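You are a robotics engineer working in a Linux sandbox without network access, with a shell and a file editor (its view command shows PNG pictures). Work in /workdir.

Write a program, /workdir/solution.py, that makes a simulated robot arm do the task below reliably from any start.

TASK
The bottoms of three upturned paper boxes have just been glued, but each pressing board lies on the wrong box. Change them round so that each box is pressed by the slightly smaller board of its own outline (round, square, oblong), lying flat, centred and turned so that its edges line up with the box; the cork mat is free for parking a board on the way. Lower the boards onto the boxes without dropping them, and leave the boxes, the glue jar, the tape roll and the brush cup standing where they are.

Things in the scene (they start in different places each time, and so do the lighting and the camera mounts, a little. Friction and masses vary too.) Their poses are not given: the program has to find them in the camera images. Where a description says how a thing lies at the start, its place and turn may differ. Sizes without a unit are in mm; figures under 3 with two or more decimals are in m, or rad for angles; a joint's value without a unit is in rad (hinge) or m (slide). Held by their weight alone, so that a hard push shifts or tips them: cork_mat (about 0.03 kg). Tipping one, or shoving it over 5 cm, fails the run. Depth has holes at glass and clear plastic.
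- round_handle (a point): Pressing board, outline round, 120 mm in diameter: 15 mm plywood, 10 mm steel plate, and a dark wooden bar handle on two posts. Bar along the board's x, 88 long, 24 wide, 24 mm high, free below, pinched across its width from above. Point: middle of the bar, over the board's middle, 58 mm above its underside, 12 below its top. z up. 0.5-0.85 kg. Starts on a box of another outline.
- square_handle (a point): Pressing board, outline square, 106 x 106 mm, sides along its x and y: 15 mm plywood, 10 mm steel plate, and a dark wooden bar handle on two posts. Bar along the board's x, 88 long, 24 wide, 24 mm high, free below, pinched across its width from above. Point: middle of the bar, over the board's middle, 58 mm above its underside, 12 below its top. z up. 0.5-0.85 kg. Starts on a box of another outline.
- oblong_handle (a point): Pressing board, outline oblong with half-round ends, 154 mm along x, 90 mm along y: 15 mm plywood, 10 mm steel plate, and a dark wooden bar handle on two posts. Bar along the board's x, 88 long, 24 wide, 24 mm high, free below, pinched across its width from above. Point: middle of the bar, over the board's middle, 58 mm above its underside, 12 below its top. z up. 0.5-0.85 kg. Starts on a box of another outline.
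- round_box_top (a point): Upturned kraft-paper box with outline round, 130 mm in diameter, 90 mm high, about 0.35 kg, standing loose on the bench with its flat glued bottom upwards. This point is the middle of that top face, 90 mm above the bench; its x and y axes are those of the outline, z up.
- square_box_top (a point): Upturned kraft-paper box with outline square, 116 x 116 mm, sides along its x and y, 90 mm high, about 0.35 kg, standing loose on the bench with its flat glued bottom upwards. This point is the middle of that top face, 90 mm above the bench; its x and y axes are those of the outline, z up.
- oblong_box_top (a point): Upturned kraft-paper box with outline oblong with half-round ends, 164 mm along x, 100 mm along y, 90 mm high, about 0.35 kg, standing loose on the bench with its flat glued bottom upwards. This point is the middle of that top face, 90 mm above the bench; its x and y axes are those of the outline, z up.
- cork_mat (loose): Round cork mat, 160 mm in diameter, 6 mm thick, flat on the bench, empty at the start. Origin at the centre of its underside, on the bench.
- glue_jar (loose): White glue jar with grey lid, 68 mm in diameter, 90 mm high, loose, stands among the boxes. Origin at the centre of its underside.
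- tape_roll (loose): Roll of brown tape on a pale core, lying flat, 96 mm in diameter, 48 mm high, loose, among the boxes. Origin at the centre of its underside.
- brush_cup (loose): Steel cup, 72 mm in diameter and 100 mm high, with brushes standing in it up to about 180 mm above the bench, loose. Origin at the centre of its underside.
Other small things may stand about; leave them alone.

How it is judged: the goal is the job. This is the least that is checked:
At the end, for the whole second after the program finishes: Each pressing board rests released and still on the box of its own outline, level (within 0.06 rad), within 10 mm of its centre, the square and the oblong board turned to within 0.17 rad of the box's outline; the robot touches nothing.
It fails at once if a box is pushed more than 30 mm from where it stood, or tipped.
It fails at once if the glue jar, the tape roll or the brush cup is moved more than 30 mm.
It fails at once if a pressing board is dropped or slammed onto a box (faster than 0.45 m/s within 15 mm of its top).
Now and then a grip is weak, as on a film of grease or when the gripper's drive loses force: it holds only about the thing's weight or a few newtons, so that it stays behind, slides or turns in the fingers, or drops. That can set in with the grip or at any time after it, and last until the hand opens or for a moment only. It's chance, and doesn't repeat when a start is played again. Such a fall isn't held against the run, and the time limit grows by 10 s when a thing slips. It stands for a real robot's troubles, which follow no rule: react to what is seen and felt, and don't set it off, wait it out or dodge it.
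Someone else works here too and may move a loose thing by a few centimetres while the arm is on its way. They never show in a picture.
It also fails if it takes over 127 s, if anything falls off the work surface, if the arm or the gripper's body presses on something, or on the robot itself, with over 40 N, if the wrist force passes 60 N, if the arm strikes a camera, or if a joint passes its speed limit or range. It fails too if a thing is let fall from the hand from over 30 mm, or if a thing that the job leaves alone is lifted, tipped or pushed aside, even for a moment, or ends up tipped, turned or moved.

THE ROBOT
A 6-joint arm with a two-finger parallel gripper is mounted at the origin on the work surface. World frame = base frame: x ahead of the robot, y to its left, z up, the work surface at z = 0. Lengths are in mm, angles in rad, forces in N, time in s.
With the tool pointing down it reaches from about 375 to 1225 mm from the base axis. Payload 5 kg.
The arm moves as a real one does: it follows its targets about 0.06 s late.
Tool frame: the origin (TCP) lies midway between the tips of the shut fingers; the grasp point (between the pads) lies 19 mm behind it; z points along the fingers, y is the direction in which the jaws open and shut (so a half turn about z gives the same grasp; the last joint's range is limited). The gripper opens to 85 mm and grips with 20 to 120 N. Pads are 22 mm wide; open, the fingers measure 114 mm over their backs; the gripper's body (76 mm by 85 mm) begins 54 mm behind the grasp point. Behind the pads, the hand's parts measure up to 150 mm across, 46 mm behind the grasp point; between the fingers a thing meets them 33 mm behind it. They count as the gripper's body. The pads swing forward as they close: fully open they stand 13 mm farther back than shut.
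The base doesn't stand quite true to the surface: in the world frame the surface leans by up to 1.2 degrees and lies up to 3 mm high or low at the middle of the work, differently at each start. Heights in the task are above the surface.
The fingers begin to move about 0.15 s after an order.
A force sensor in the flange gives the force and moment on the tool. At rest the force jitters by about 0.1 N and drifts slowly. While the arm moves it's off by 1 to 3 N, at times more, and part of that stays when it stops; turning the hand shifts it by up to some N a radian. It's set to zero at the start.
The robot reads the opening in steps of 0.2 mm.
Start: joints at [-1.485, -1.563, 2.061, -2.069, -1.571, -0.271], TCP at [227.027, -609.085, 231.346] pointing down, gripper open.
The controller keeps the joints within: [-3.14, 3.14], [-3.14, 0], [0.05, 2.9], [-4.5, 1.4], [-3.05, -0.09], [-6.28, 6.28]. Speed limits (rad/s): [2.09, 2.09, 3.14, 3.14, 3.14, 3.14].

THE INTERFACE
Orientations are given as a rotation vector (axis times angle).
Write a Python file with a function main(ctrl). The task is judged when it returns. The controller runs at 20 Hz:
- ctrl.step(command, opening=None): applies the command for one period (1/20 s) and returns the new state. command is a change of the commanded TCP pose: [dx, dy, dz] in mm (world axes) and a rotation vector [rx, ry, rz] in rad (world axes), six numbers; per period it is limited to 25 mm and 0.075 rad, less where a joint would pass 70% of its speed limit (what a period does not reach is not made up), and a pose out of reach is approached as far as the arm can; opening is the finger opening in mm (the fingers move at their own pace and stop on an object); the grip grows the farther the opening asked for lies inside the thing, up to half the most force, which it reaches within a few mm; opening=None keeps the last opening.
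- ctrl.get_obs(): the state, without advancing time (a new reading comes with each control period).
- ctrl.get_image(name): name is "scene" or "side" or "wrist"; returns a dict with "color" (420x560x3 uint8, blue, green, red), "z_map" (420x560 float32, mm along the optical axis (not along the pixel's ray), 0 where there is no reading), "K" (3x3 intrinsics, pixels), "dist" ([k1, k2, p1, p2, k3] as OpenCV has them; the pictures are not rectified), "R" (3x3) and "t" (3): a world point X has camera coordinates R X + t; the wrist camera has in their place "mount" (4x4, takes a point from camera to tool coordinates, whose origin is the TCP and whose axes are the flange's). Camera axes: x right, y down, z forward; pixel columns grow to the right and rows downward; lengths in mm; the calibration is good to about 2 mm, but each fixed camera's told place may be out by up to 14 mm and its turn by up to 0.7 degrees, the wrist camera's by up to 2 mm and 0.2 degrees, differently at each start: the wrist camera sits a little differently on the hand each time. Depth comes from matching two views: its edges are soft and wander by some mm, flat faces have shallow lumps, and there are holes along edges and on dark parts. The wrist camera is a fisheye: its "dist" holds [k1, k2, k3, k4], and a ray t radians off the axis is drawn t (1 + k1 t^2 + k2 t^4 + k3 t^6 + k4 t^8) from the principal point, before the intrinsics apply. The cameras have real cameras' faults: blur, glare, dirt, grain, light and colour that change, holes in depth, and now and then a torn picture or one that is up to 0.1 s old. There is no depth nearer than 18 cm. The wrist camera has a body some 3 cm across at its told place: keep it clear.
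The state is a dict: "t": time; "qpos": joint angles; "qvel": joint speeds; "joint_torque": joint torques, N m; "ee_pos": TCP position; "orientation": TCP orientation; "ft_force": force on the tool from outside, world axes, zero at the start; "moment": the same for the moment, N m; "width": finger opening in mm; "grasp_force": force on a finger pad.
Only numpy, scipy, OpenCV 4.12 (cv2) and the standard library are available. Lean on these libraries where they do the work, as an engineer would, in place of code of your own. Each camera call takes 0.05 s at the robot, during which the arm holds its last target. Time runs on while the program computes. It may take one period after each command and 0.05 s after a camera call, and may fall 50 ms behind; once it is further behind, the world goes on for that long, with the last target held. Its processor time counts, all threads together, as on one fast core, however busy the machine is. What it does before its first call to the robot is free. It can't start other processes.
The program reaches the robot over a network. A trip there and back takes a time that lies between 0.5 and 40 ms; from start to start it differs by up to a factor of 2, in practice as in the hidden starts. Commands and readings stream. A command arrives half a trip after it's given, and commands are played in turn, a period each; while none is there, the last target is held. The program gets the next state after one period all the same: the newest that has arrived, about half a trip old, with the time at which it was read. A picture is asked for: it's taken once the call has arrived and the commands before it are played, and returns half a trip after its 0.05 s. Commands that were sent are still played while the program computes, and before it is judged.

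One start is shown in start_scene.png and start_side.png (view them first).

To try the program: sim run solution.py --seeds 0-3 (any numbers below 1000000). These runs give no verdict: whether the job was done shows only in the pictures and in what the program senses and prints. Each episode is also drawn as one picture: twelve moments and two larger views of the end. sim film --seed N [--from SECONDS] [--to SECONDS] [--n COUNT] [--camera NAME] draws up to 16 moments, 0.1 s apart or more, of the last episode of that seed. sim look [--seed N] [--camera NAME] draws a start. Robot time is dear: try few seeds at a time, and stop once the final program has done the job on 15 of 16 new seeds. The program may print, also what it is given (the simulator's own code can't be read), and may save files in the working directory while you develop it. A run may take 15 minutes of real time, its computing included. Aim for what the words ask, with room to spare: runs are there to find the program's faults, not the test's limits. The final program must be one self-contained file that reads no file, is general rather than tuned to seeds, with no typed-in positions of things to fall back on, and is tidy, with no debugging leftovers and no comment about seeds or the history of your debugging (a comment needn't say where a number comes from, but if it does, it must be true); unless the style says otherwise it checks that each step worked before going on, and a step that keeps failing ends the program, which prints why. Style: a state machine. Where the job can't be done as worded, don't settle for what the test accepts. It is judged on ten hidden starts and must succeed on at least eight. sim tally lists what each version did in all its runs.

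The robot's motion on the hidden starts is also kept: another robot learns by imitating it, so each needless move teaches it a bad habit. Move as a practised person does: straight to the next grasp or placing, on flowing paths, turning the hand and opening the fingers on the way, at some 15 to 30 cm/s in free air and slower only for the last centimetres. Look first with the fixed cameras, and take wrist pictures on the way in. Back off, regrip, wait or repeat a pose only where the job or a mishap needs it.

View /workdir/start_scene.png

View /workdir/start_side.png

```bash
cd /workdir; ls -la; sim --help; sim run --help; sim look --help; sim film --help; nproc; python3 -c "import cv2,scipy,numpy;print(cv2.__version__,scipy.__version__,numpy.__version__)"; python3 -c "import matplotlib"
```

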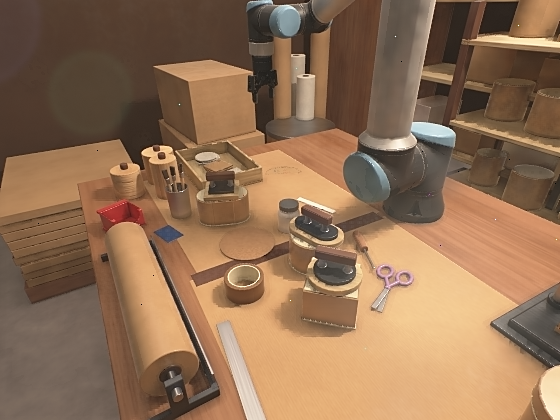

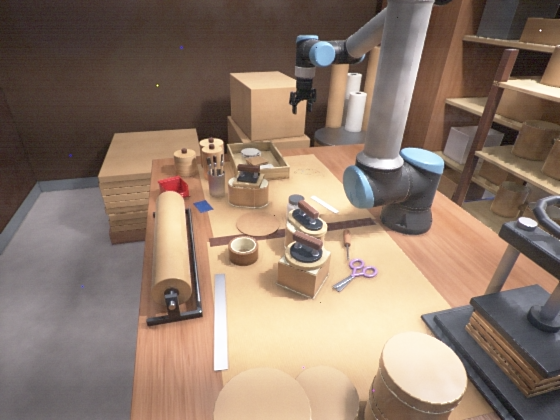

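```text
total 632
drwxr-xr-x  3 agent agent   4096 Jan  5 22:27 .
drwxr-xr-x 23 root  root    4096 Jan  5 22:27 ..
drwxr-xr-x  2 agent agent   4096 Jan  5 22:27 pics
-rw-r--r--  1 agent agent 302402 Jan  1  1970 start_scene.png
-rw-r--r--  1 agent agent 329700 Jan  1  1970 start_side.png
usage: sim [-h] {run,look,film,tally} ...

positional arguments:
  {run,look,film,tally}

options:
  -h, --help            show this help message and exit
usage: sim run [-h] [--seeds SEEDS] [--film] program

positional arguments:
  program

options:
  -h, --help     show this help message and exit
  --seeds SEEDS
  --film
usage: sim look [-h] [--seed SEED] [--camera CAMERA]

options:
  -h, --help       show this help message and exit
  --seed SEED
  --camera CAMERA
usage: sim film [-h] [--seed SEED] [--from START] [--to STOP] [--n N]
                [--camera CAMERA]

options:
  -h, --help       show this help message and exit
  --seed SEED
  --from START
  --to STOP
  --n N
  --camera CAMERA
4
4.12.0 1.16.1 2.3.5
Traceback (most recent call last):
  File "<string>", line 1, in <module>
    import matplotlib
ModuleNotFoundError: No module named 'matplotlib'
```

```bash
cd /workdir; mkdir -p data; cat > probe.py <<'E'
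import numpy as np, pickle, time, os
def main(ctrl):
    d={'obs':ctrl.get_obs()}
    for n in ['scene','side','wrist']:
        d[n]=[ctrl.get_image(n) for _ in range(3 if n!='wrist' else 1)]
        print(n,{k:np.round(v,3).tolist() for k,v in d[n][0].items() if k not in('color','z_map')})
    print(d['obs'])
    tag='%.2f'%d['scene'][0]['t'][0]
    pickle.dump(d,open('/workdir/data/p_%d.pkl'%int(time.time()*1000),'wb'))
E
time sim run probe.py --seeds 0-5; ls -la data pics
```

```text
seed 0: ran (1.92 s)
  peaks (forces smoothed over 0.04 s; joint_speed as a share of its limit): {'wrist_N': 0.03, 'joint_speed': 0.0}
  printed:
    scene {'K': [[358.575, 0.0, 277.138], [0.0, 358.575, 215.013], [0.0, 0.0, 1.0]], 'dist': [0.05, 0.0, 0.0, 0.0, 0.0], 'R': [[-0.875, 0.484, 0.02], [0.267, 0.516, -0.814], [-0.404, -0.707, -0.581]], 't': [424.75, -54.653, 1208.548]}
    side {'K': [[344.453, 0.0, 272.124], [0.0, 343.56, 211.469], [0.0, 0.0, 1.0]], 'dist': [-0.051, 0.054, -0.0, 0.001, -0.017], 'R': [[-0.964, 0.263, 0.028], [0.119, 0.525, -0.843], [-0.237, -0.81, -0.537]], 't': [494.786, 25.798, 1323.509]}
    wrist {'K': [[217.15, 0.0, 279.15], [0.0, 217.171, 217.232], [0.0, 0.0, 1.0]], 'dist': [-0.023, 0.002, -0.002, -0.0], 'mount': [[-0.0, -0.945, -0.326, 85.309], [1.0, 0.0, -0.0, -22.145], [0.001, -0.326, 0.945, -142.11], [0.0, 0.0, 0.0, 1.0]]}
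    {'t': 0.0, 'qpos': array([-1.48501096, -1.56330602,  2.06122111, -2.06879571, -1.57079971,
           -0.27102889]), 'qvel': array([ 0.00031384, -0.00024699, -0.00063917, -0.0008575 ,  0.00025592,
           -0.00029164]), 'joint_torque': array([-3.70406806e-01, -4.13925761e+01, -4.16969549e+01, -4.13897721e+00,
            2.49646411e-03,  3.15131960e-03]), 'ee_pos': array([ 227.01941077, -609.07394706,  231.33627978]), 'orientation': array([ 2.58034876e+00, -1.79192175e+00,  8.04831656e-05]), 'ft_force': array([0., 0., 0.]), 'moment': array([-7.95415457e-05, -1.11917496e-03,  6.77000572e-04]), 'grasp_force': 0.0, 'width': 85.32000000000001}
seed 1: ran (1.93 s)
  peaks (forces smoothed over 0.04 s; joint_speed as a share of its limit): {'wrist_N': 0.03, 'joint_speed': 0.0}
  printed:
    scene {'K': [[358.575, 0.0, 277.138], [0.0, 358.575, 215.013], [0.0, 0.0, 1.0]], 'dist': [0.05, 0.0, 0.0, 0.0, 0.0], 'R': [[-0.866, 0.5, 0.021], [0.263, 0.489, -0.832], [-0.426, -0.714, -0.555]], 't': [425.532, -72.201, 1180.035]}
    side {'K': [[344.453, 0.0, 272.124], [0.0, 343.56, 211.469], [0.0, 0.0, 1.0]], 'dist': [-0.051, 0.054, -0.0, 0.001, -0.017], 'R': [[-0.956, 0.293, -0.001], [0.155, 0.505, -0.849], [-0.248, -0.812, -0.528]], 't': [486.321, 4.851, 1347.511]}
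    wrist {'K': [[217.15, 0.0, 279.15], [0.0, 217.171, 217.232], [0.0, 0.0, 1.0]], 'dist': [-0.023, 0.002, -0.002, -0.0], 'mount': [[-0.0, -0.945, -0.326, 85.309], [1.0, 0.0, -0.0, -22.146], [0.001, -0.326, 0.945, -142.109], [0.0, 0.0, 0.0, 1.0]]}
    {'t': 0.0, 'qpos': array([-1.48499769, -1.56329363,  2.06120227, -2.06880926, -1.5707958 ,
           -0.27099326]), 'qvel': array([-0.0002389 ,  0.00026087, -0.00034748, -0.0006487 ,  0.00162242,
            0.00101093]), 'joint_torque': array([ 7.17123105e-01, -4.22065474e+01, -4.14458141e+01, -4.11511084e+00,
            4.58201161e-02,  7.02324782e-03]), 'ee_pos': array([ 227.02992141, -609.08593278,  231.34186196]), 'orientation': array([ 2.58031814e+00, -1.79194323e+00,  1.05271721e-04]), 'ft_force': array([0., 0., 0.]), 'moment': array([0.01297187, 0.00864742, 0.00488794]), 'grasp_force': 0.0, 'width': 85.32000000000001}
seed 2: ran (1.88 s)
  peaks (forces smoothed over 0.04 s; joint_speed as a share of its limit): {'wrist_N': 0.04, 'joint_speed': 0.0}
  printed:
    scene {'K': [[358.575, 0.0, 277.138], [0.0, 358.575, 215.013], [0.0, 0.0, 1.0]], 'dist': [0.05, 0.0, 0.0, 0.0, 0.0], 'R': [[-0.87, 0.493, -0.015], [0.292, 0.491, -0.821], [-0.397, -0.718, -0.571]], 't': [443.931, -83.0, 1205.18]}
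    side {'K': [[344.453, 0.0, 272.124], [0.0, 343.56, 211.469], [0.0, 0.0, 1.0]], 'dist': [-0.051, 0.054, -0.0, 0.001, -0.017], 'R': [[-0.969, 0.249, 0.001], [0.139, 0.543, -0.828], [-0.207, -0.802, -0.56]], 't': [521.448, 5.067, 1346.526]}
    wrist {'K': [[217.15, 0.0, 279.15], [0.0, 217.171, 217.232], [0.0, 0.0, 1.0]], 'dist': [-0.023, 0.002, -0.002, -0.0], 'mount': [[-0.0, -0.945, -0.326, 85.309], [1.0, 0.0, -0.0, -22.15], [0.001, -0.326, 0.945, -142.107], [0.0, 0.0, 0.0, 1.0]]}
    {'t': 0.0, 'qpos': array([-1.48497956, -1.56329322,  2.061211  , -2.06879701, -1.57081029,
           -0.27098245]), 'qvel': array([-1.87322038e-04, -5.22572074e-04,  5.22745036e-04,  7.23728446e-04,
           -5.74122059e-05, -7.26768681e-04]), 'joint_torque': array([-6.28181400e-01, -4.12302525e+01, -4.17475686e+01, -4.14399797e+00,
           -5.68482030e-03, -5.48782272e-03]), 'ee_pos': array([ 227.03604932, -609.07376757,  231.33470722]), 'orientation': array([ 2.58033060e+00, -1.79193792e+00,  6.62980742e-05]), 'ft_force': array([0., 0., 0.]), 'moment': array([-0.00019913,  0.00188453,  0.00142111]), 'grasp_force': 0.0, 'width': 85.32000000000001}
seed 3: ran (1.93 s)
  peaks (forces smoothed over 0.04 s; joint_speed as a share of its limit): {'wrist_N': 0.03, 'joint_speed': 0.0}
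  printed:
    scene {'K': [[358.575, 0.0, 277.138], [0.0, 358.575, 215.013], [0.0, 0.0, 1.0]], 'dist': [0.05, 0.0, 0.0, 0.0, 0.0], 'R': [[-0.871, 0.491, -0.023], [0.298, 0.491, -0.819], [-0.39, -0.72, -0.574]], 't': [448.423, -81.866, 1192.9]}
    side {'K': [[344.453, 0.0, 272.124], [0.0, 343.56, 211.469], [0.0, 0.0, 1.0]], 'dist': [-0.051, 0.054, -0.0, 0.001, -0.017], 'R': [[-0.965, 0.264, -0.014], [0.147, 0.489, -0.86], [-0.22, -0.831, -0.511]], 't': [481.983, 36.632, 1332.703]}
    wrist {'K': [[217.15, 0.0, 279.15], [0.0, 217.171, 217.232], [0.0, 0.0, 1.0]], 'dist': [-0.023, 0.002, -0.002, -0.0], 'mount': [[-0.0, -0.945, -0.326, 85.309], [1.0, 0.0, -0.0, -22.147], [0.001, -0.326, 0.945, -142.11], [0.0, 0.0, 0.0, 1.0]]}
    {'t': 0.0, 'qpos': array([-1.48499243, -1.56329559,  2.06119753, -2.06879862, -1.57077761,
           -0.27100046]), 'qvel': array([-5.28073452e-04,  7.52186238e-04, -3.44787267e-05,  6.23804802e-04,
           -4.24892162e-04, -6.28150803e-04]), 'joint_torque': array([-9.78407308e-01, -4.19461695e+01, -4.15311074e+01, -4.11516076e+00,
           -3.42300864e-02, -1.08049474e-03]), 'ee_pos': array([ 227.03833762, -609.08376768,  231.34475372]), 'orientation': array([ 2.58034134e+00, -1.79193552e+00,  1.23299750e-04]), 'ft_force': array([0., 0., 0.]), 'moment': array([-0.01021204,  0.00159949,  0.00778489]), 'grasp_force': 0.0, 'width': 85.32000000000001}
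seed 4: ran (1.87 s)
  peaks (forces smoothed over 0.04 s; joint_speed as a share of its limit): {'wrist_N': 0.02, 'joint_speed': 0.0}
  printed:
    scene {'K': [[358.575, 0.0, 277.138], [0.0, 358.575, 215.013], [0.0, 0.0, 1.0]], 'dist': [0.05, 0.0, 0.0, 0.0, 0.0], 'R': [[-0.859, 0.511, 0.005], [0.272, 0.465, -0.842], [-0.433, -0.723, -0.539]], 't': [405.511, -49.734, 1234.656]}
    side {'K': [[344.453, 0.0, 272.124], [0.0, 343.56, 211.469], [0.0, 0.0, 1.0]], 'dist': [-0.051, 0.054, -0.0, 0.001, -0.017], 'R': [[-0.951, 0.307, 0.022], [0.146, 0.513, -0.846], [-0.271, -0.802, -0.533]], 't': [472.216, 28.828, 1348.985]}
    wrist {'K': [[217.15, 0.0, 279.15], [0.0, 217.171, 217.232], [0.0, 0.0, 1.0]], 'dist': [-0.023, 0.002, -0.002, -0.0], 'mount': [[-0.0, -0.945, -0.326, 85.308], [1.0, 0.0, -0.0, -22.145], [0.001, -0.326, 0.945, -142.109], [0.0, 0.0, 0.0, 1.0]]}
    {'t': 0.0, 'qpos': array([-1.48499453, -1.56329306,  2.06120728, -2.06878786, -1.57079291,
           -0.27100119]), 'qvel': array([ 1.01229724e-05,  2.15217375e-04, -8.89483527e-04, -2.25298607e-04,
           -9.22882097e-04,  2.33062547e-04]), 'joint_torque': array([ 6.14350162e-01, -4.24331775e+01, -4.13909551e+01, -4.10794355e+00,
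            2.17342495e-02, -4.36830142e-03]), 'ee_pos': array([ 227.03190792, -609.07618403,  231.33581832]), 'orientation': array([ 2.58034664e+00, -1.79194183e+00,  8.16928105e-05]), 'ft_force': array([0., 0., 0.]), 'moment': array([ 0.00181154, -0.00338817,  0.01585499]), 'grasp_force': 0.0, 'width': 85.32000000000001}
seed 5: ran (1.88 s)
  peaks (forces smoothed over 0.04 s; joint_speed as a share of its limit): {'wrist_N': 0.03, 'joint_speed': 0.0}
  printed:
    scene {'K': [[358.575, 0.0, 277.138], [0.0, 358.575, 215.013], [0.0, 0.0, 1.0]], 'dist': [0.05, 0.0, 0.0, 0.0, 0.0], 'R': [[-0.891, 0.454, 0.03], [0.234, 0.514, -0.825], [-0.39, -0.728, -0.564]], 't': [466.495, -27.785, 1186.211]}
    side {'K': [[344.453, 0.0, 272.124], [0.0, 343.56, 211.469], [0.0, 0.0, 1.0]], 'dist': [-0.051, 0.054, -0.0, 0.001, -0.017], 'R': [[-0.961, 0.277, -0.017], [0.164, 0.515, -0.841], [-0.224, -0.811, -0.541]], 't': [489.583, 21.829, 1331.299]}
    wrist {'K': [[217.15, 0.0, 279.15], [0.0, 217.171, 217.232], [0.0, 0.0, 1.0]], 'dist': [-0.023, 0.002, -0.002, -0.0], 'mount': [[-0.0, -0.945, -0.326, 85.309], [1.0, 0.0, -0.0, -22.149], [0.001, -0.326, 0.945, -142.108], [0.0, 0.0, 0.0, 1.0]]}
    {'t': 0.0, 'qpos': array([-1.4849915 , -1.56330736,  2.06120374, -2.06881908, -1.57079032,
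           -0.27101819]), 'qvel': array([ 2.55529748e-04,  1.26464804e-03, -7.60347066e-04, -1.07843696e-03,
            5.65839658e-05,  6.75435301e-05]), 'joint_torque': array([-5.99862348e-01, -4.09783141e+01, -4.18360631e+01, -4.14480298e+00,
           -7.26743239e-03,  3.58811117e-03]), 'ee_pos': array([ 227.03538764, -609.08571253,  231.35071999]), 'orientation': array([ 2.58033494e+00, -1.79189540e+00,  1.34032693e-04]), 'ft_force': array([0., 0., 0.]), 'moment': array([-0.0152587 , -0.00536665, -0.00130178]), 'grasp_force': 0.0, 'width': 85.32000000000001}
6 run
data:
total 67568
drwxr-xr-x 2 agent agent     4096 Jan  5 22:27 .
drwxr-xr-x 4 agent agent     4096 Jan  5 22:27 ..
-rw-r--r-- 1 agent agent 11528724 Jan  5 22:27 p_1799188056953.pkl
-rw-r--r-- 1 agent agent 11528724 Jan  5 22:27 p_1799188057411.pkl
-rw-r--r-- 1 agent agent 11528724 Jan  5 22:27 p_1799188057463.pkl
-rw-r--r-- 1 agent agent 11528724 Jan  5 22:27 p_1799188057464.pkl
-rw-r--r-- 1 agent agent 11528724 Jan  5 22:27 p_1799188061644.pkl
-rw-r--r-- 1 agent agent 11528724 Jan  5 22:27 p_1799188061892.pkl

pics:
total 8
drwxr-xr-x 2 agent agent 4096 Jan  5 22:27 .
drwxr-xr-x 4 agent agent 4096 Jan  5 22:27 ..

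real	0m10.663s
user	0m0.025s
sys	0m0.000s
```

```bash
cd /workdir; cat > v1.py <<'E'
import numpy as np, pickle, glob, cv2, os
tx=[424.75,425.532,443.931,448.423,405.511,466.495]
for f in glob.glob('data/p_*.pkl'):
    d=pickle.load(open(f,'rb')); i=int(np.argmin(abs(np.array(tx)-d['scene'][0]['t'][0]))); os.rename(f,'data/s%d.pkl'%i)
def cloud(im):
    h,w=im['z_map'].shape
    uv=np.stack(np.meshgrid(np.arange(w),np.arange(h)),-1).reshape(-1,1,2).astype(np.float64)
    n=cv2.undistortPoints(uv,np.array(im['K']),np.array(im['dist'])).reshape(h,w,2)
    P=np.dstack([n,np.ones((h,w))])*im['z_map'][...,None]
    return (P-im['t'])@np.array(im['R'])
rows=[];rows2=[]
for i in range(6):
    d=pickle.load(open('data/s%d.pkl'%i,'rb'))
    r=[];r2=[]
    for n in ['scene','side']:
        im=d[n][0]; P=cloud(im)
        print(-np.array(im['R']).T@im['t'])
        hh=cv2.applyColorMap(np.clip((P[...,2]+20)/200*255,0,255).astype(np.uint8),cv2.COLORMAP_TURBO); hh[im['z_map']==0]=0
        r+=[cv2.resize(a[130:370,130:430],None,fx=1.6,fy=1.6,interpolation=cv2.INTER_CUBIC) for a in(im['color'],hh)]
    rows.append(np.hstack(r))
cv2.imwrite('a.png',np.vstack(rows[:3]));cv2.imwrite('b.png',np.vstack(rows[3:]))
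E
python3 v1.py; sim look --seed 0 --camera wrist
```

View /workdir/a.png

View /workdir/b.png

```text
[874.44847855 676.78514867 649.06787306]
[787.11912753 927.59262407 719.14475514]
[890.22087088 665.53661494 585.95181661]
[798.56946817 949.82802203 715.84320502]
[888.76737741 687.94126033 627.09828166]
[782.51432325 947.47230481 758.31059563]
[880.42002881 679.35217879 627.80393082]
[752.0524011  962.95204827 718.94878427]
[896.83735228 707.79880367 621.28320138]
[810.57371864 921.73849694 732.76780831]
[884.59678342 666.05201495 631.94055078]
[765.56749618 932.24592613 746.55841224]
picture: /workdir/pics/look_1.png
```

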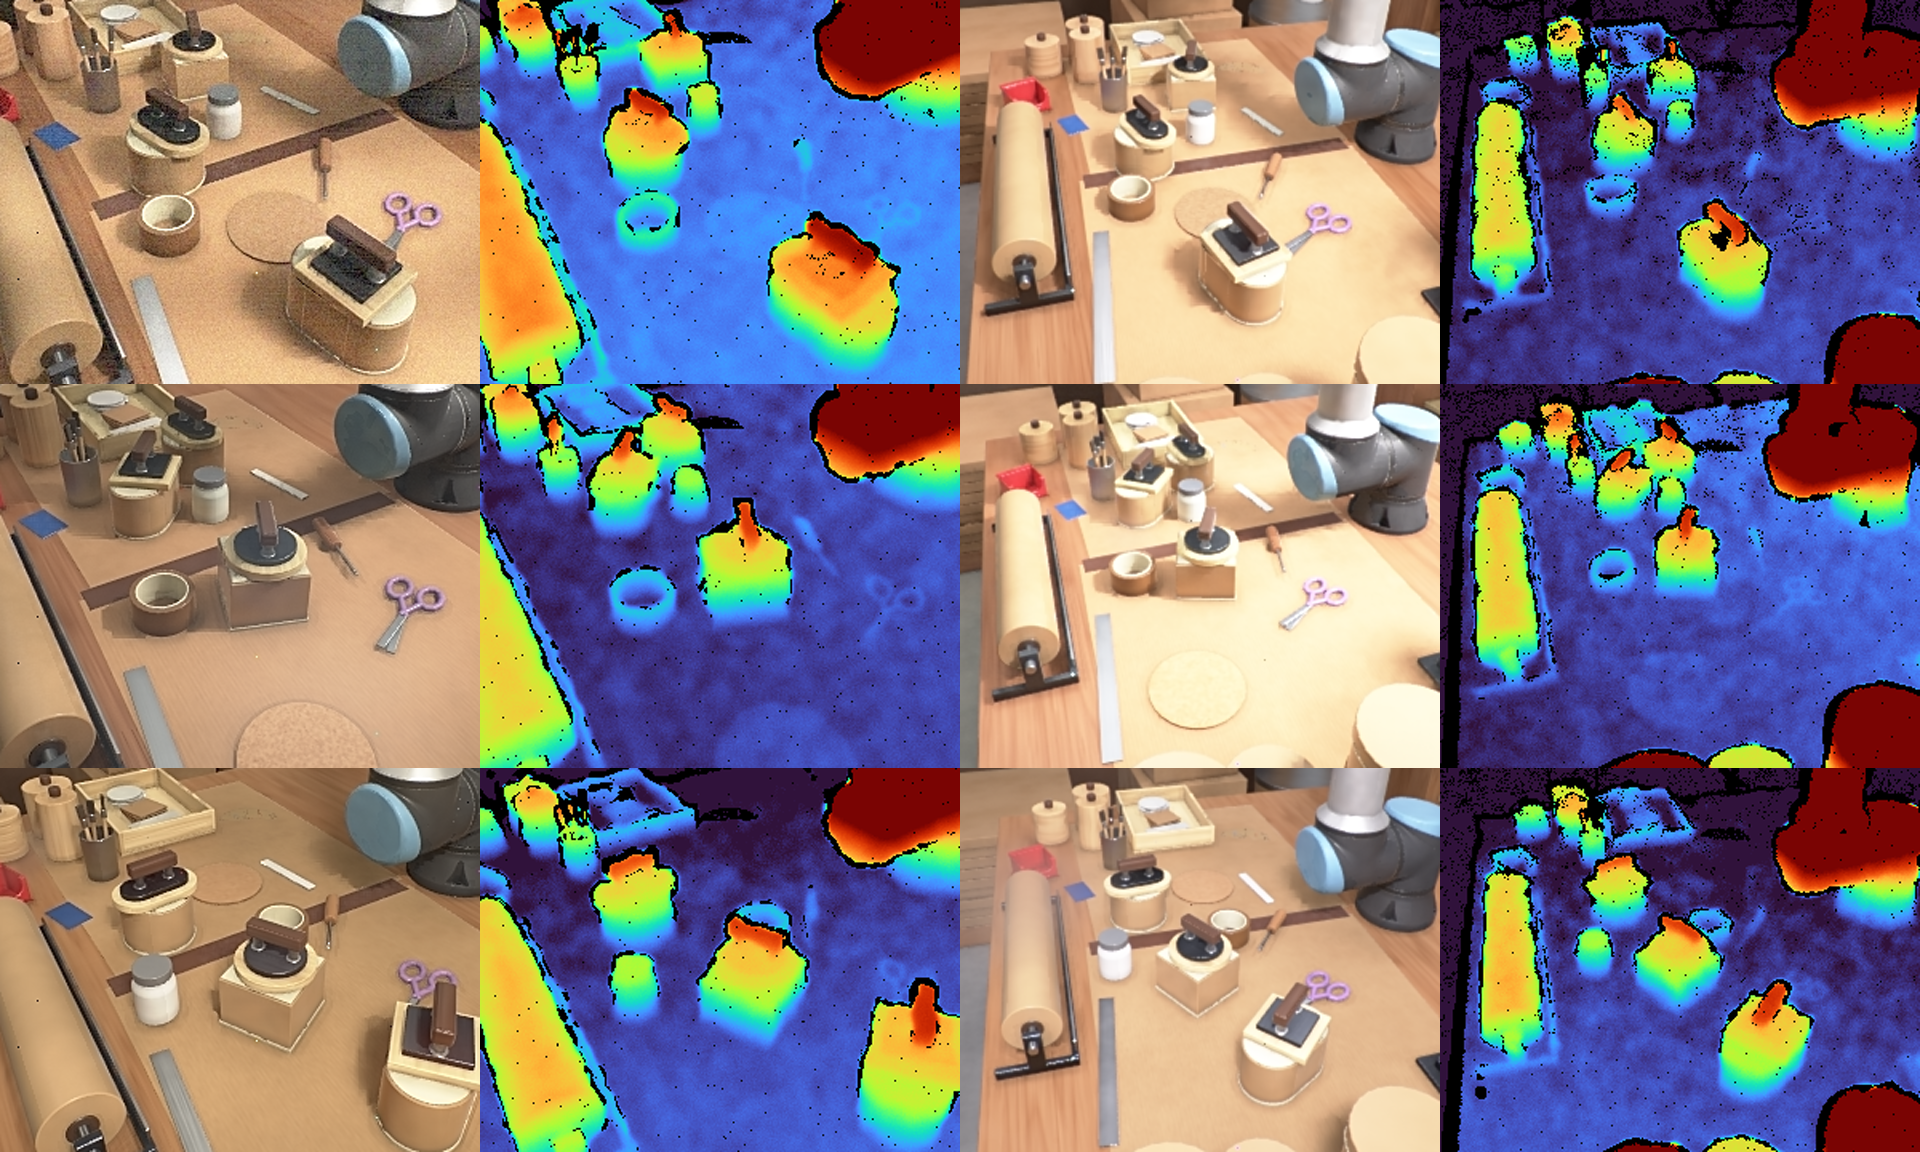

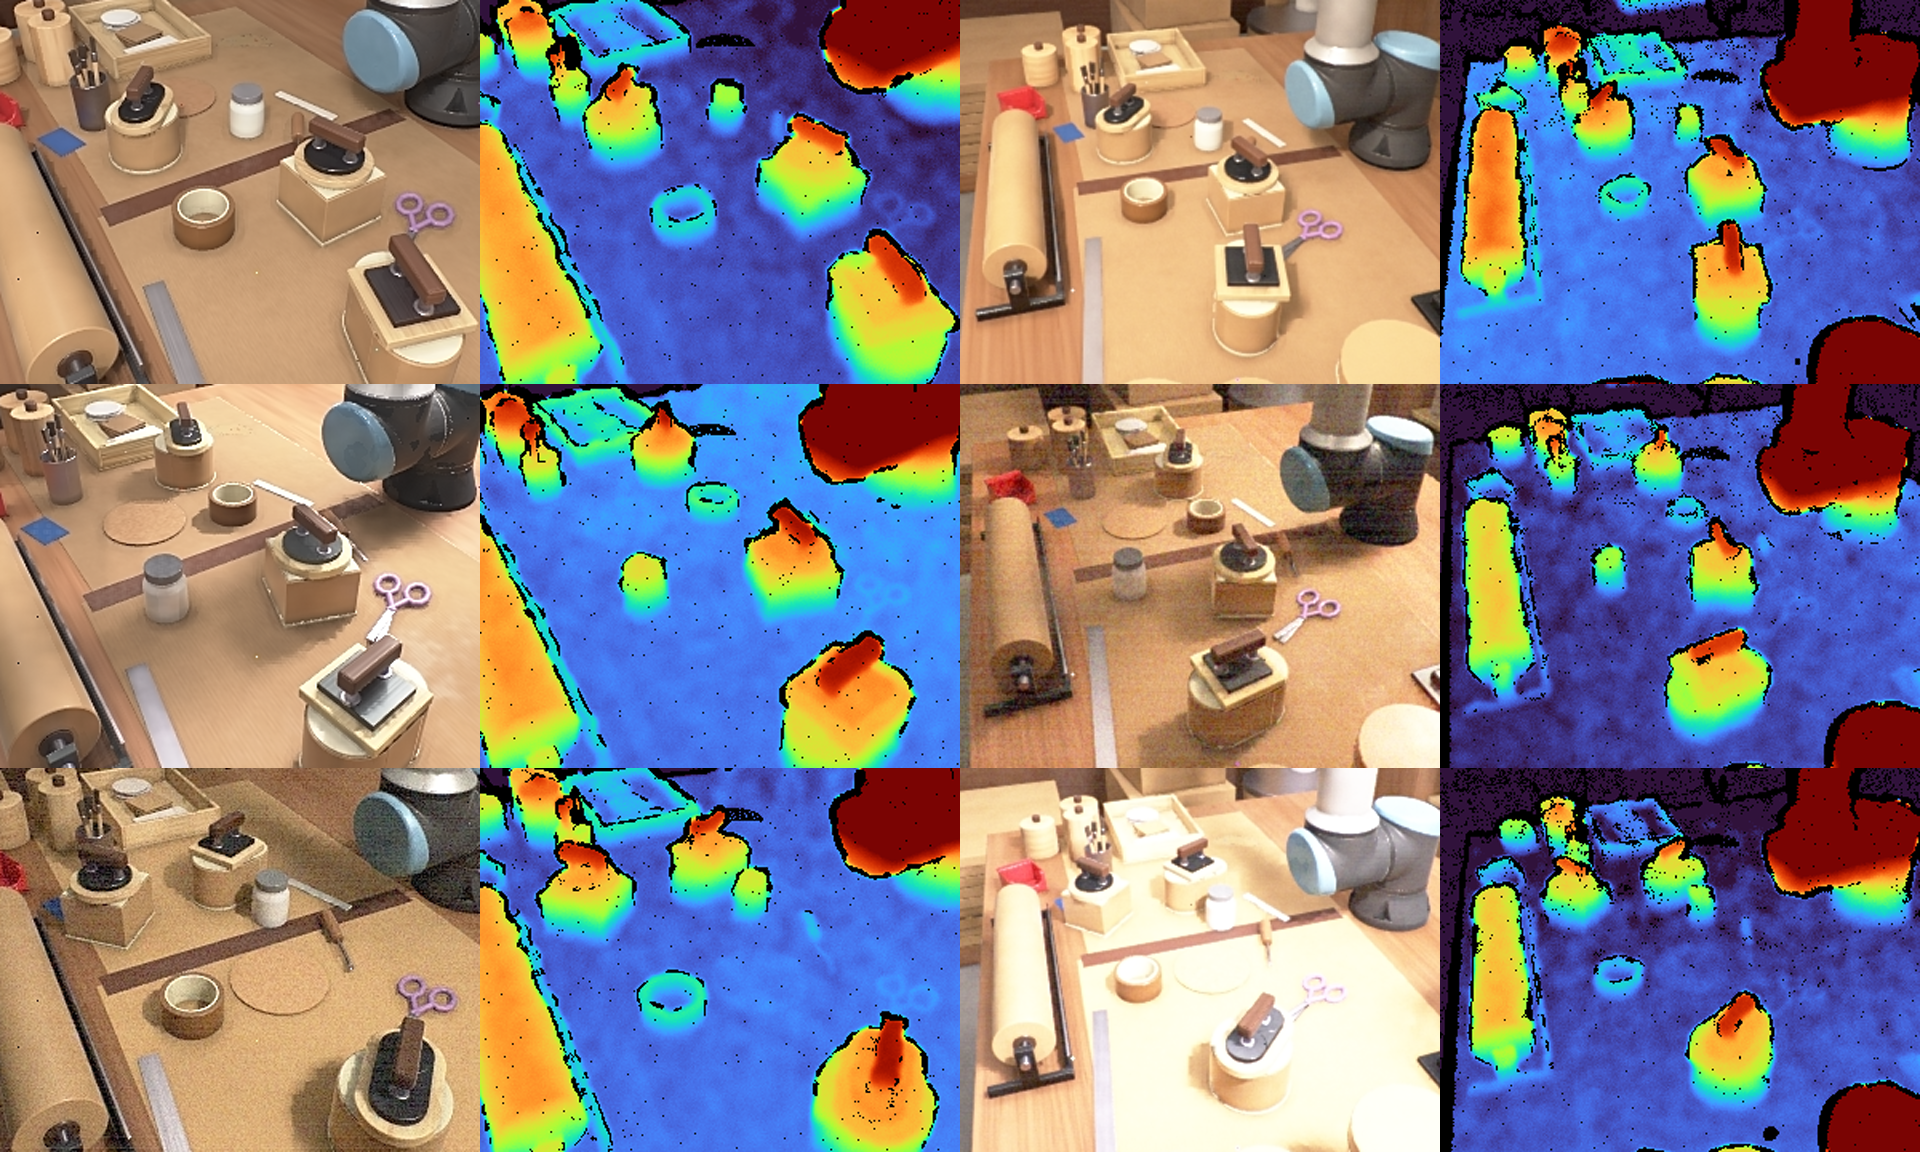

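```bash
cd /workdir; cat > u.py <<'E'
import numpy as np, pickle, glob, cv2, os
from scipy.spatial.transform import Rotation as Ro
def cloud(im,obs=None):
    h,w=im['z_map'].shape
    uv=np.stack(np.meshgrid(np.arange(w),np.arange(h)),-1).reshape(-1,1,2).astype(np.float64)
    if 'mount' in im:
        n=cv2.fisheye.undistortPoints(uv,np.array(im['K']),np.array(im['dist'])).reshape(h,w,2)
    else:
        n=cv2.undistortPoints(uv,np.array(im['K']),np.array(im['dist'])).reshape(h,w,2)
    P=np.dstack([n,np.ones((h,w))])*im['z_map'][...,None]
    if 'mount' in im:
        M=np.array(im['mount']); P=P@M[:3,:3].T+M[:3,3]
        return P@Ro.from_rotvec(obs['orientation']).as_matrix().T+obs['ee_pos']
    return (P-im['t'])@np.array(im['R'])
def cm(a,lo,hi): return cv2.applyColorMap(np.clip((a-lo)/(hi-lo)*255,0,255).astype(np.uint8),cv2.COLORMAP_TURBO)
def top(P,x0=100,x1=1100,y0=-700,y1=700,s=4):
    H=np.full((int((x1-x0)/s),int((y1-y0)/s)),-99.)
    i=((x1-P[:,0])/s).astype(int);j=((y1-P[:,1])/s).astype(int)
    k=(i>0)&(j>0)&(i<H.shape[0])&(j<H.shape[1])
    np.maximum.at(H,(i[k],j[k]),P[k,2]);return H
E
cat > v2.py <<'E'
from u import *
o=[]
for i in range(6):
    d=pickle.load(open('data/s%d.pkl'%i,'rb'))
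    P=np.vstack([cloud(im)[im['z_map']>0] for im in d['scene']])
    a=cv2.resize(cm(top(P),-20,200),None,fx=2,fy=2,interpolation=0)
    for x in range(200,1100,200): cv2.line(a,(0,(1100-x)//2),(700,(1100-x)//2),(255,255,255));cv2.putText(a,str(x),(0,(1100-x)//2),0,.4,(255,255,255))
    for y in range(-600,700,200): cv2.line(a,((700-y)//2,0),((700-y)//2,500),(255,255,255));cv2.putText(a,str(y),((700-y)//2,10),0,.4,(255,255,255))
    o.append(a)
cv2.imwrite('a.png',np.vstack([np.hstack(o[:3]),np.hstack(o[3:])]))
E
python3 v2.py
cat > probe2.py <<'E'
import numpy as np, pickle, time, os
from scipy.spatial.transform import Rotation as Ro
def main(ctrl):
    o=ctrl.get_obs(); p=o['ee_pos'].copy(); R=Ro.from_rotvec(o['orientation'])
    tag=int(ctrl.get_image('scene')['t'][0]*10)
    d=[];log=[]
    def go(q,dyaw,n,shots=()):
        nonlocal p
        s=np.linspace(0,1,n+1); s=s*s*(3-2*s); p0=p.copy()
        for k,ds in enumerate(np.diff(s)):
            o=ctrl.step(np.r_[(np.array(q)-p0)*ds,0,0,dyaw*ds]); p=p+(np.array(q)-p0)*ds
            log.append((o['t'],*p,*o['ee_pos'],*o['ft_force']))
            if k in shots:
                im=ctrl.get_image('wrist'); o2=ctrl.get_obs(); d.append((im,o2,o)); print('moving',o['t'],o2['t'],im.keys())
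        for _ in range(4): 
            o=ctrl.step(np.zeros(6)); log.append((o['t'],*p,*o['ee_pos'],*o['ft_force']))
        d.append((ctrl.get_image('wrist'),ctrl.get_obs(),o)); print(o['qpos'])
    go([300,-500,280],0,20)
    go([500,-250,260],0,30,(15,))
    go([520,0,240],0,25,(12,))
    go([520,250,220],0,25)
    pickle.dump((d,log),open('/workdir/data/w_%d.pkl'%tag,'wb'))
E
sim run probe2.py --seeds 3-5; ls data
```

View /workdir/a.png

```text
seed 3: ran (7.77 s)
  peaks (forces smoothed over 0.04 s; joint_speed as a share of its limit): {'wrist_N': 5.47, 'joint_speed': 0.28}
  printed:
    [-1.33328022 -1.72094319  2.11095718 -1.96108306 -1.57080319 -0.11941132]
    moving 2.175 2.2667 dict_keys(['color', 'z_map', 'K', 'dist', 'mount'])
    [-0.77995121 -1.75042702  2.17305468 -1.99346151 -1.57085724  0.43385911]
    moving 3.9083 4.0 dict_keys(['color', 'z_map', 'K', 'dist', 'mount'])
    [-0.34092047 -1.80953617  2.25626653 -2.01753896 -1.57088508  0.87284939]
    [ 0.14205747 -1.68076375  2.19402558 -2.08399773 -1.57090563  1.35582897]
seed 4: ran (7.67 s)
  peaks (forces smoothed over 0.04 s; joint_speed as a share of its limit): {'wrist_N': 5.43, 'joint_speed': 0.28}
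  printed:
    [-1.33326071 -1.72091123  2.11092266 -1.96105216 -1.57082429 -0.11940505]
    moving 2.1417 2.225 dict_keys(['color', 'z_map', 'K', 'dist', 'mount'])
    [-0.77996712 -1.75043421  2.17306693 -1.99347059 -1.57085357  0.4338359 ]
    moving 3.8583 3.9333 dict_keys(['color', 'z_map', 'K', 'dist', 'mount'])
    [-0.34094637 -1.80954018  2.25623973 -2.0175222  -1.57087249  0.87281987]
    [ 0.14203288 -1.68077033  2.19400398 -2.08397412 -1.57091104  1.35583201]
seed 5: ran (7.68 s)
  peaks (forces smoothed over 0.04 s; joint_speed as a share of its limit): {'wrist_N': 5.44, 'joint_speed': 0.28}
  printed:
    [-1.33328848 -1.72089972  2.11094858 -1.96109457 -1.57081224 -0.11940741]
    moving 2.15 2.2333 dict_keys(['color', 'z_map', 'K', 'dist', 'mount'])
    [-0.7799543  -1.75043425  2.17307732 -1.99349214 -1.5708667   0.43384326]
    moving 3.8667 3.95 dict_keys(['color', 'z_map', 'K', 'dist', 'mount'])
    [-0.34094336 -1.80951142  2.25622859 -2.01757182 -1.57088419  0.87284648]
    [ 0.14204746 -1.68077235  2.19402249 -2.08399049 -1.57091853  1.35585011]
seed 3 drawn, picture: /workdir/pics/film_9_3.png
seed 4 drawn, picture: /workdir/pics/film_9_4.png
seed 5 drawn, picture: /workdir/pics/film_9_5.png
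3 run
s0.pkl
s1.pkl
s2.pkl
s3.pkl
s4.pkl
s5.pkl
w_4055.pkl
w_4484.pkl
w_4664.pkl
```

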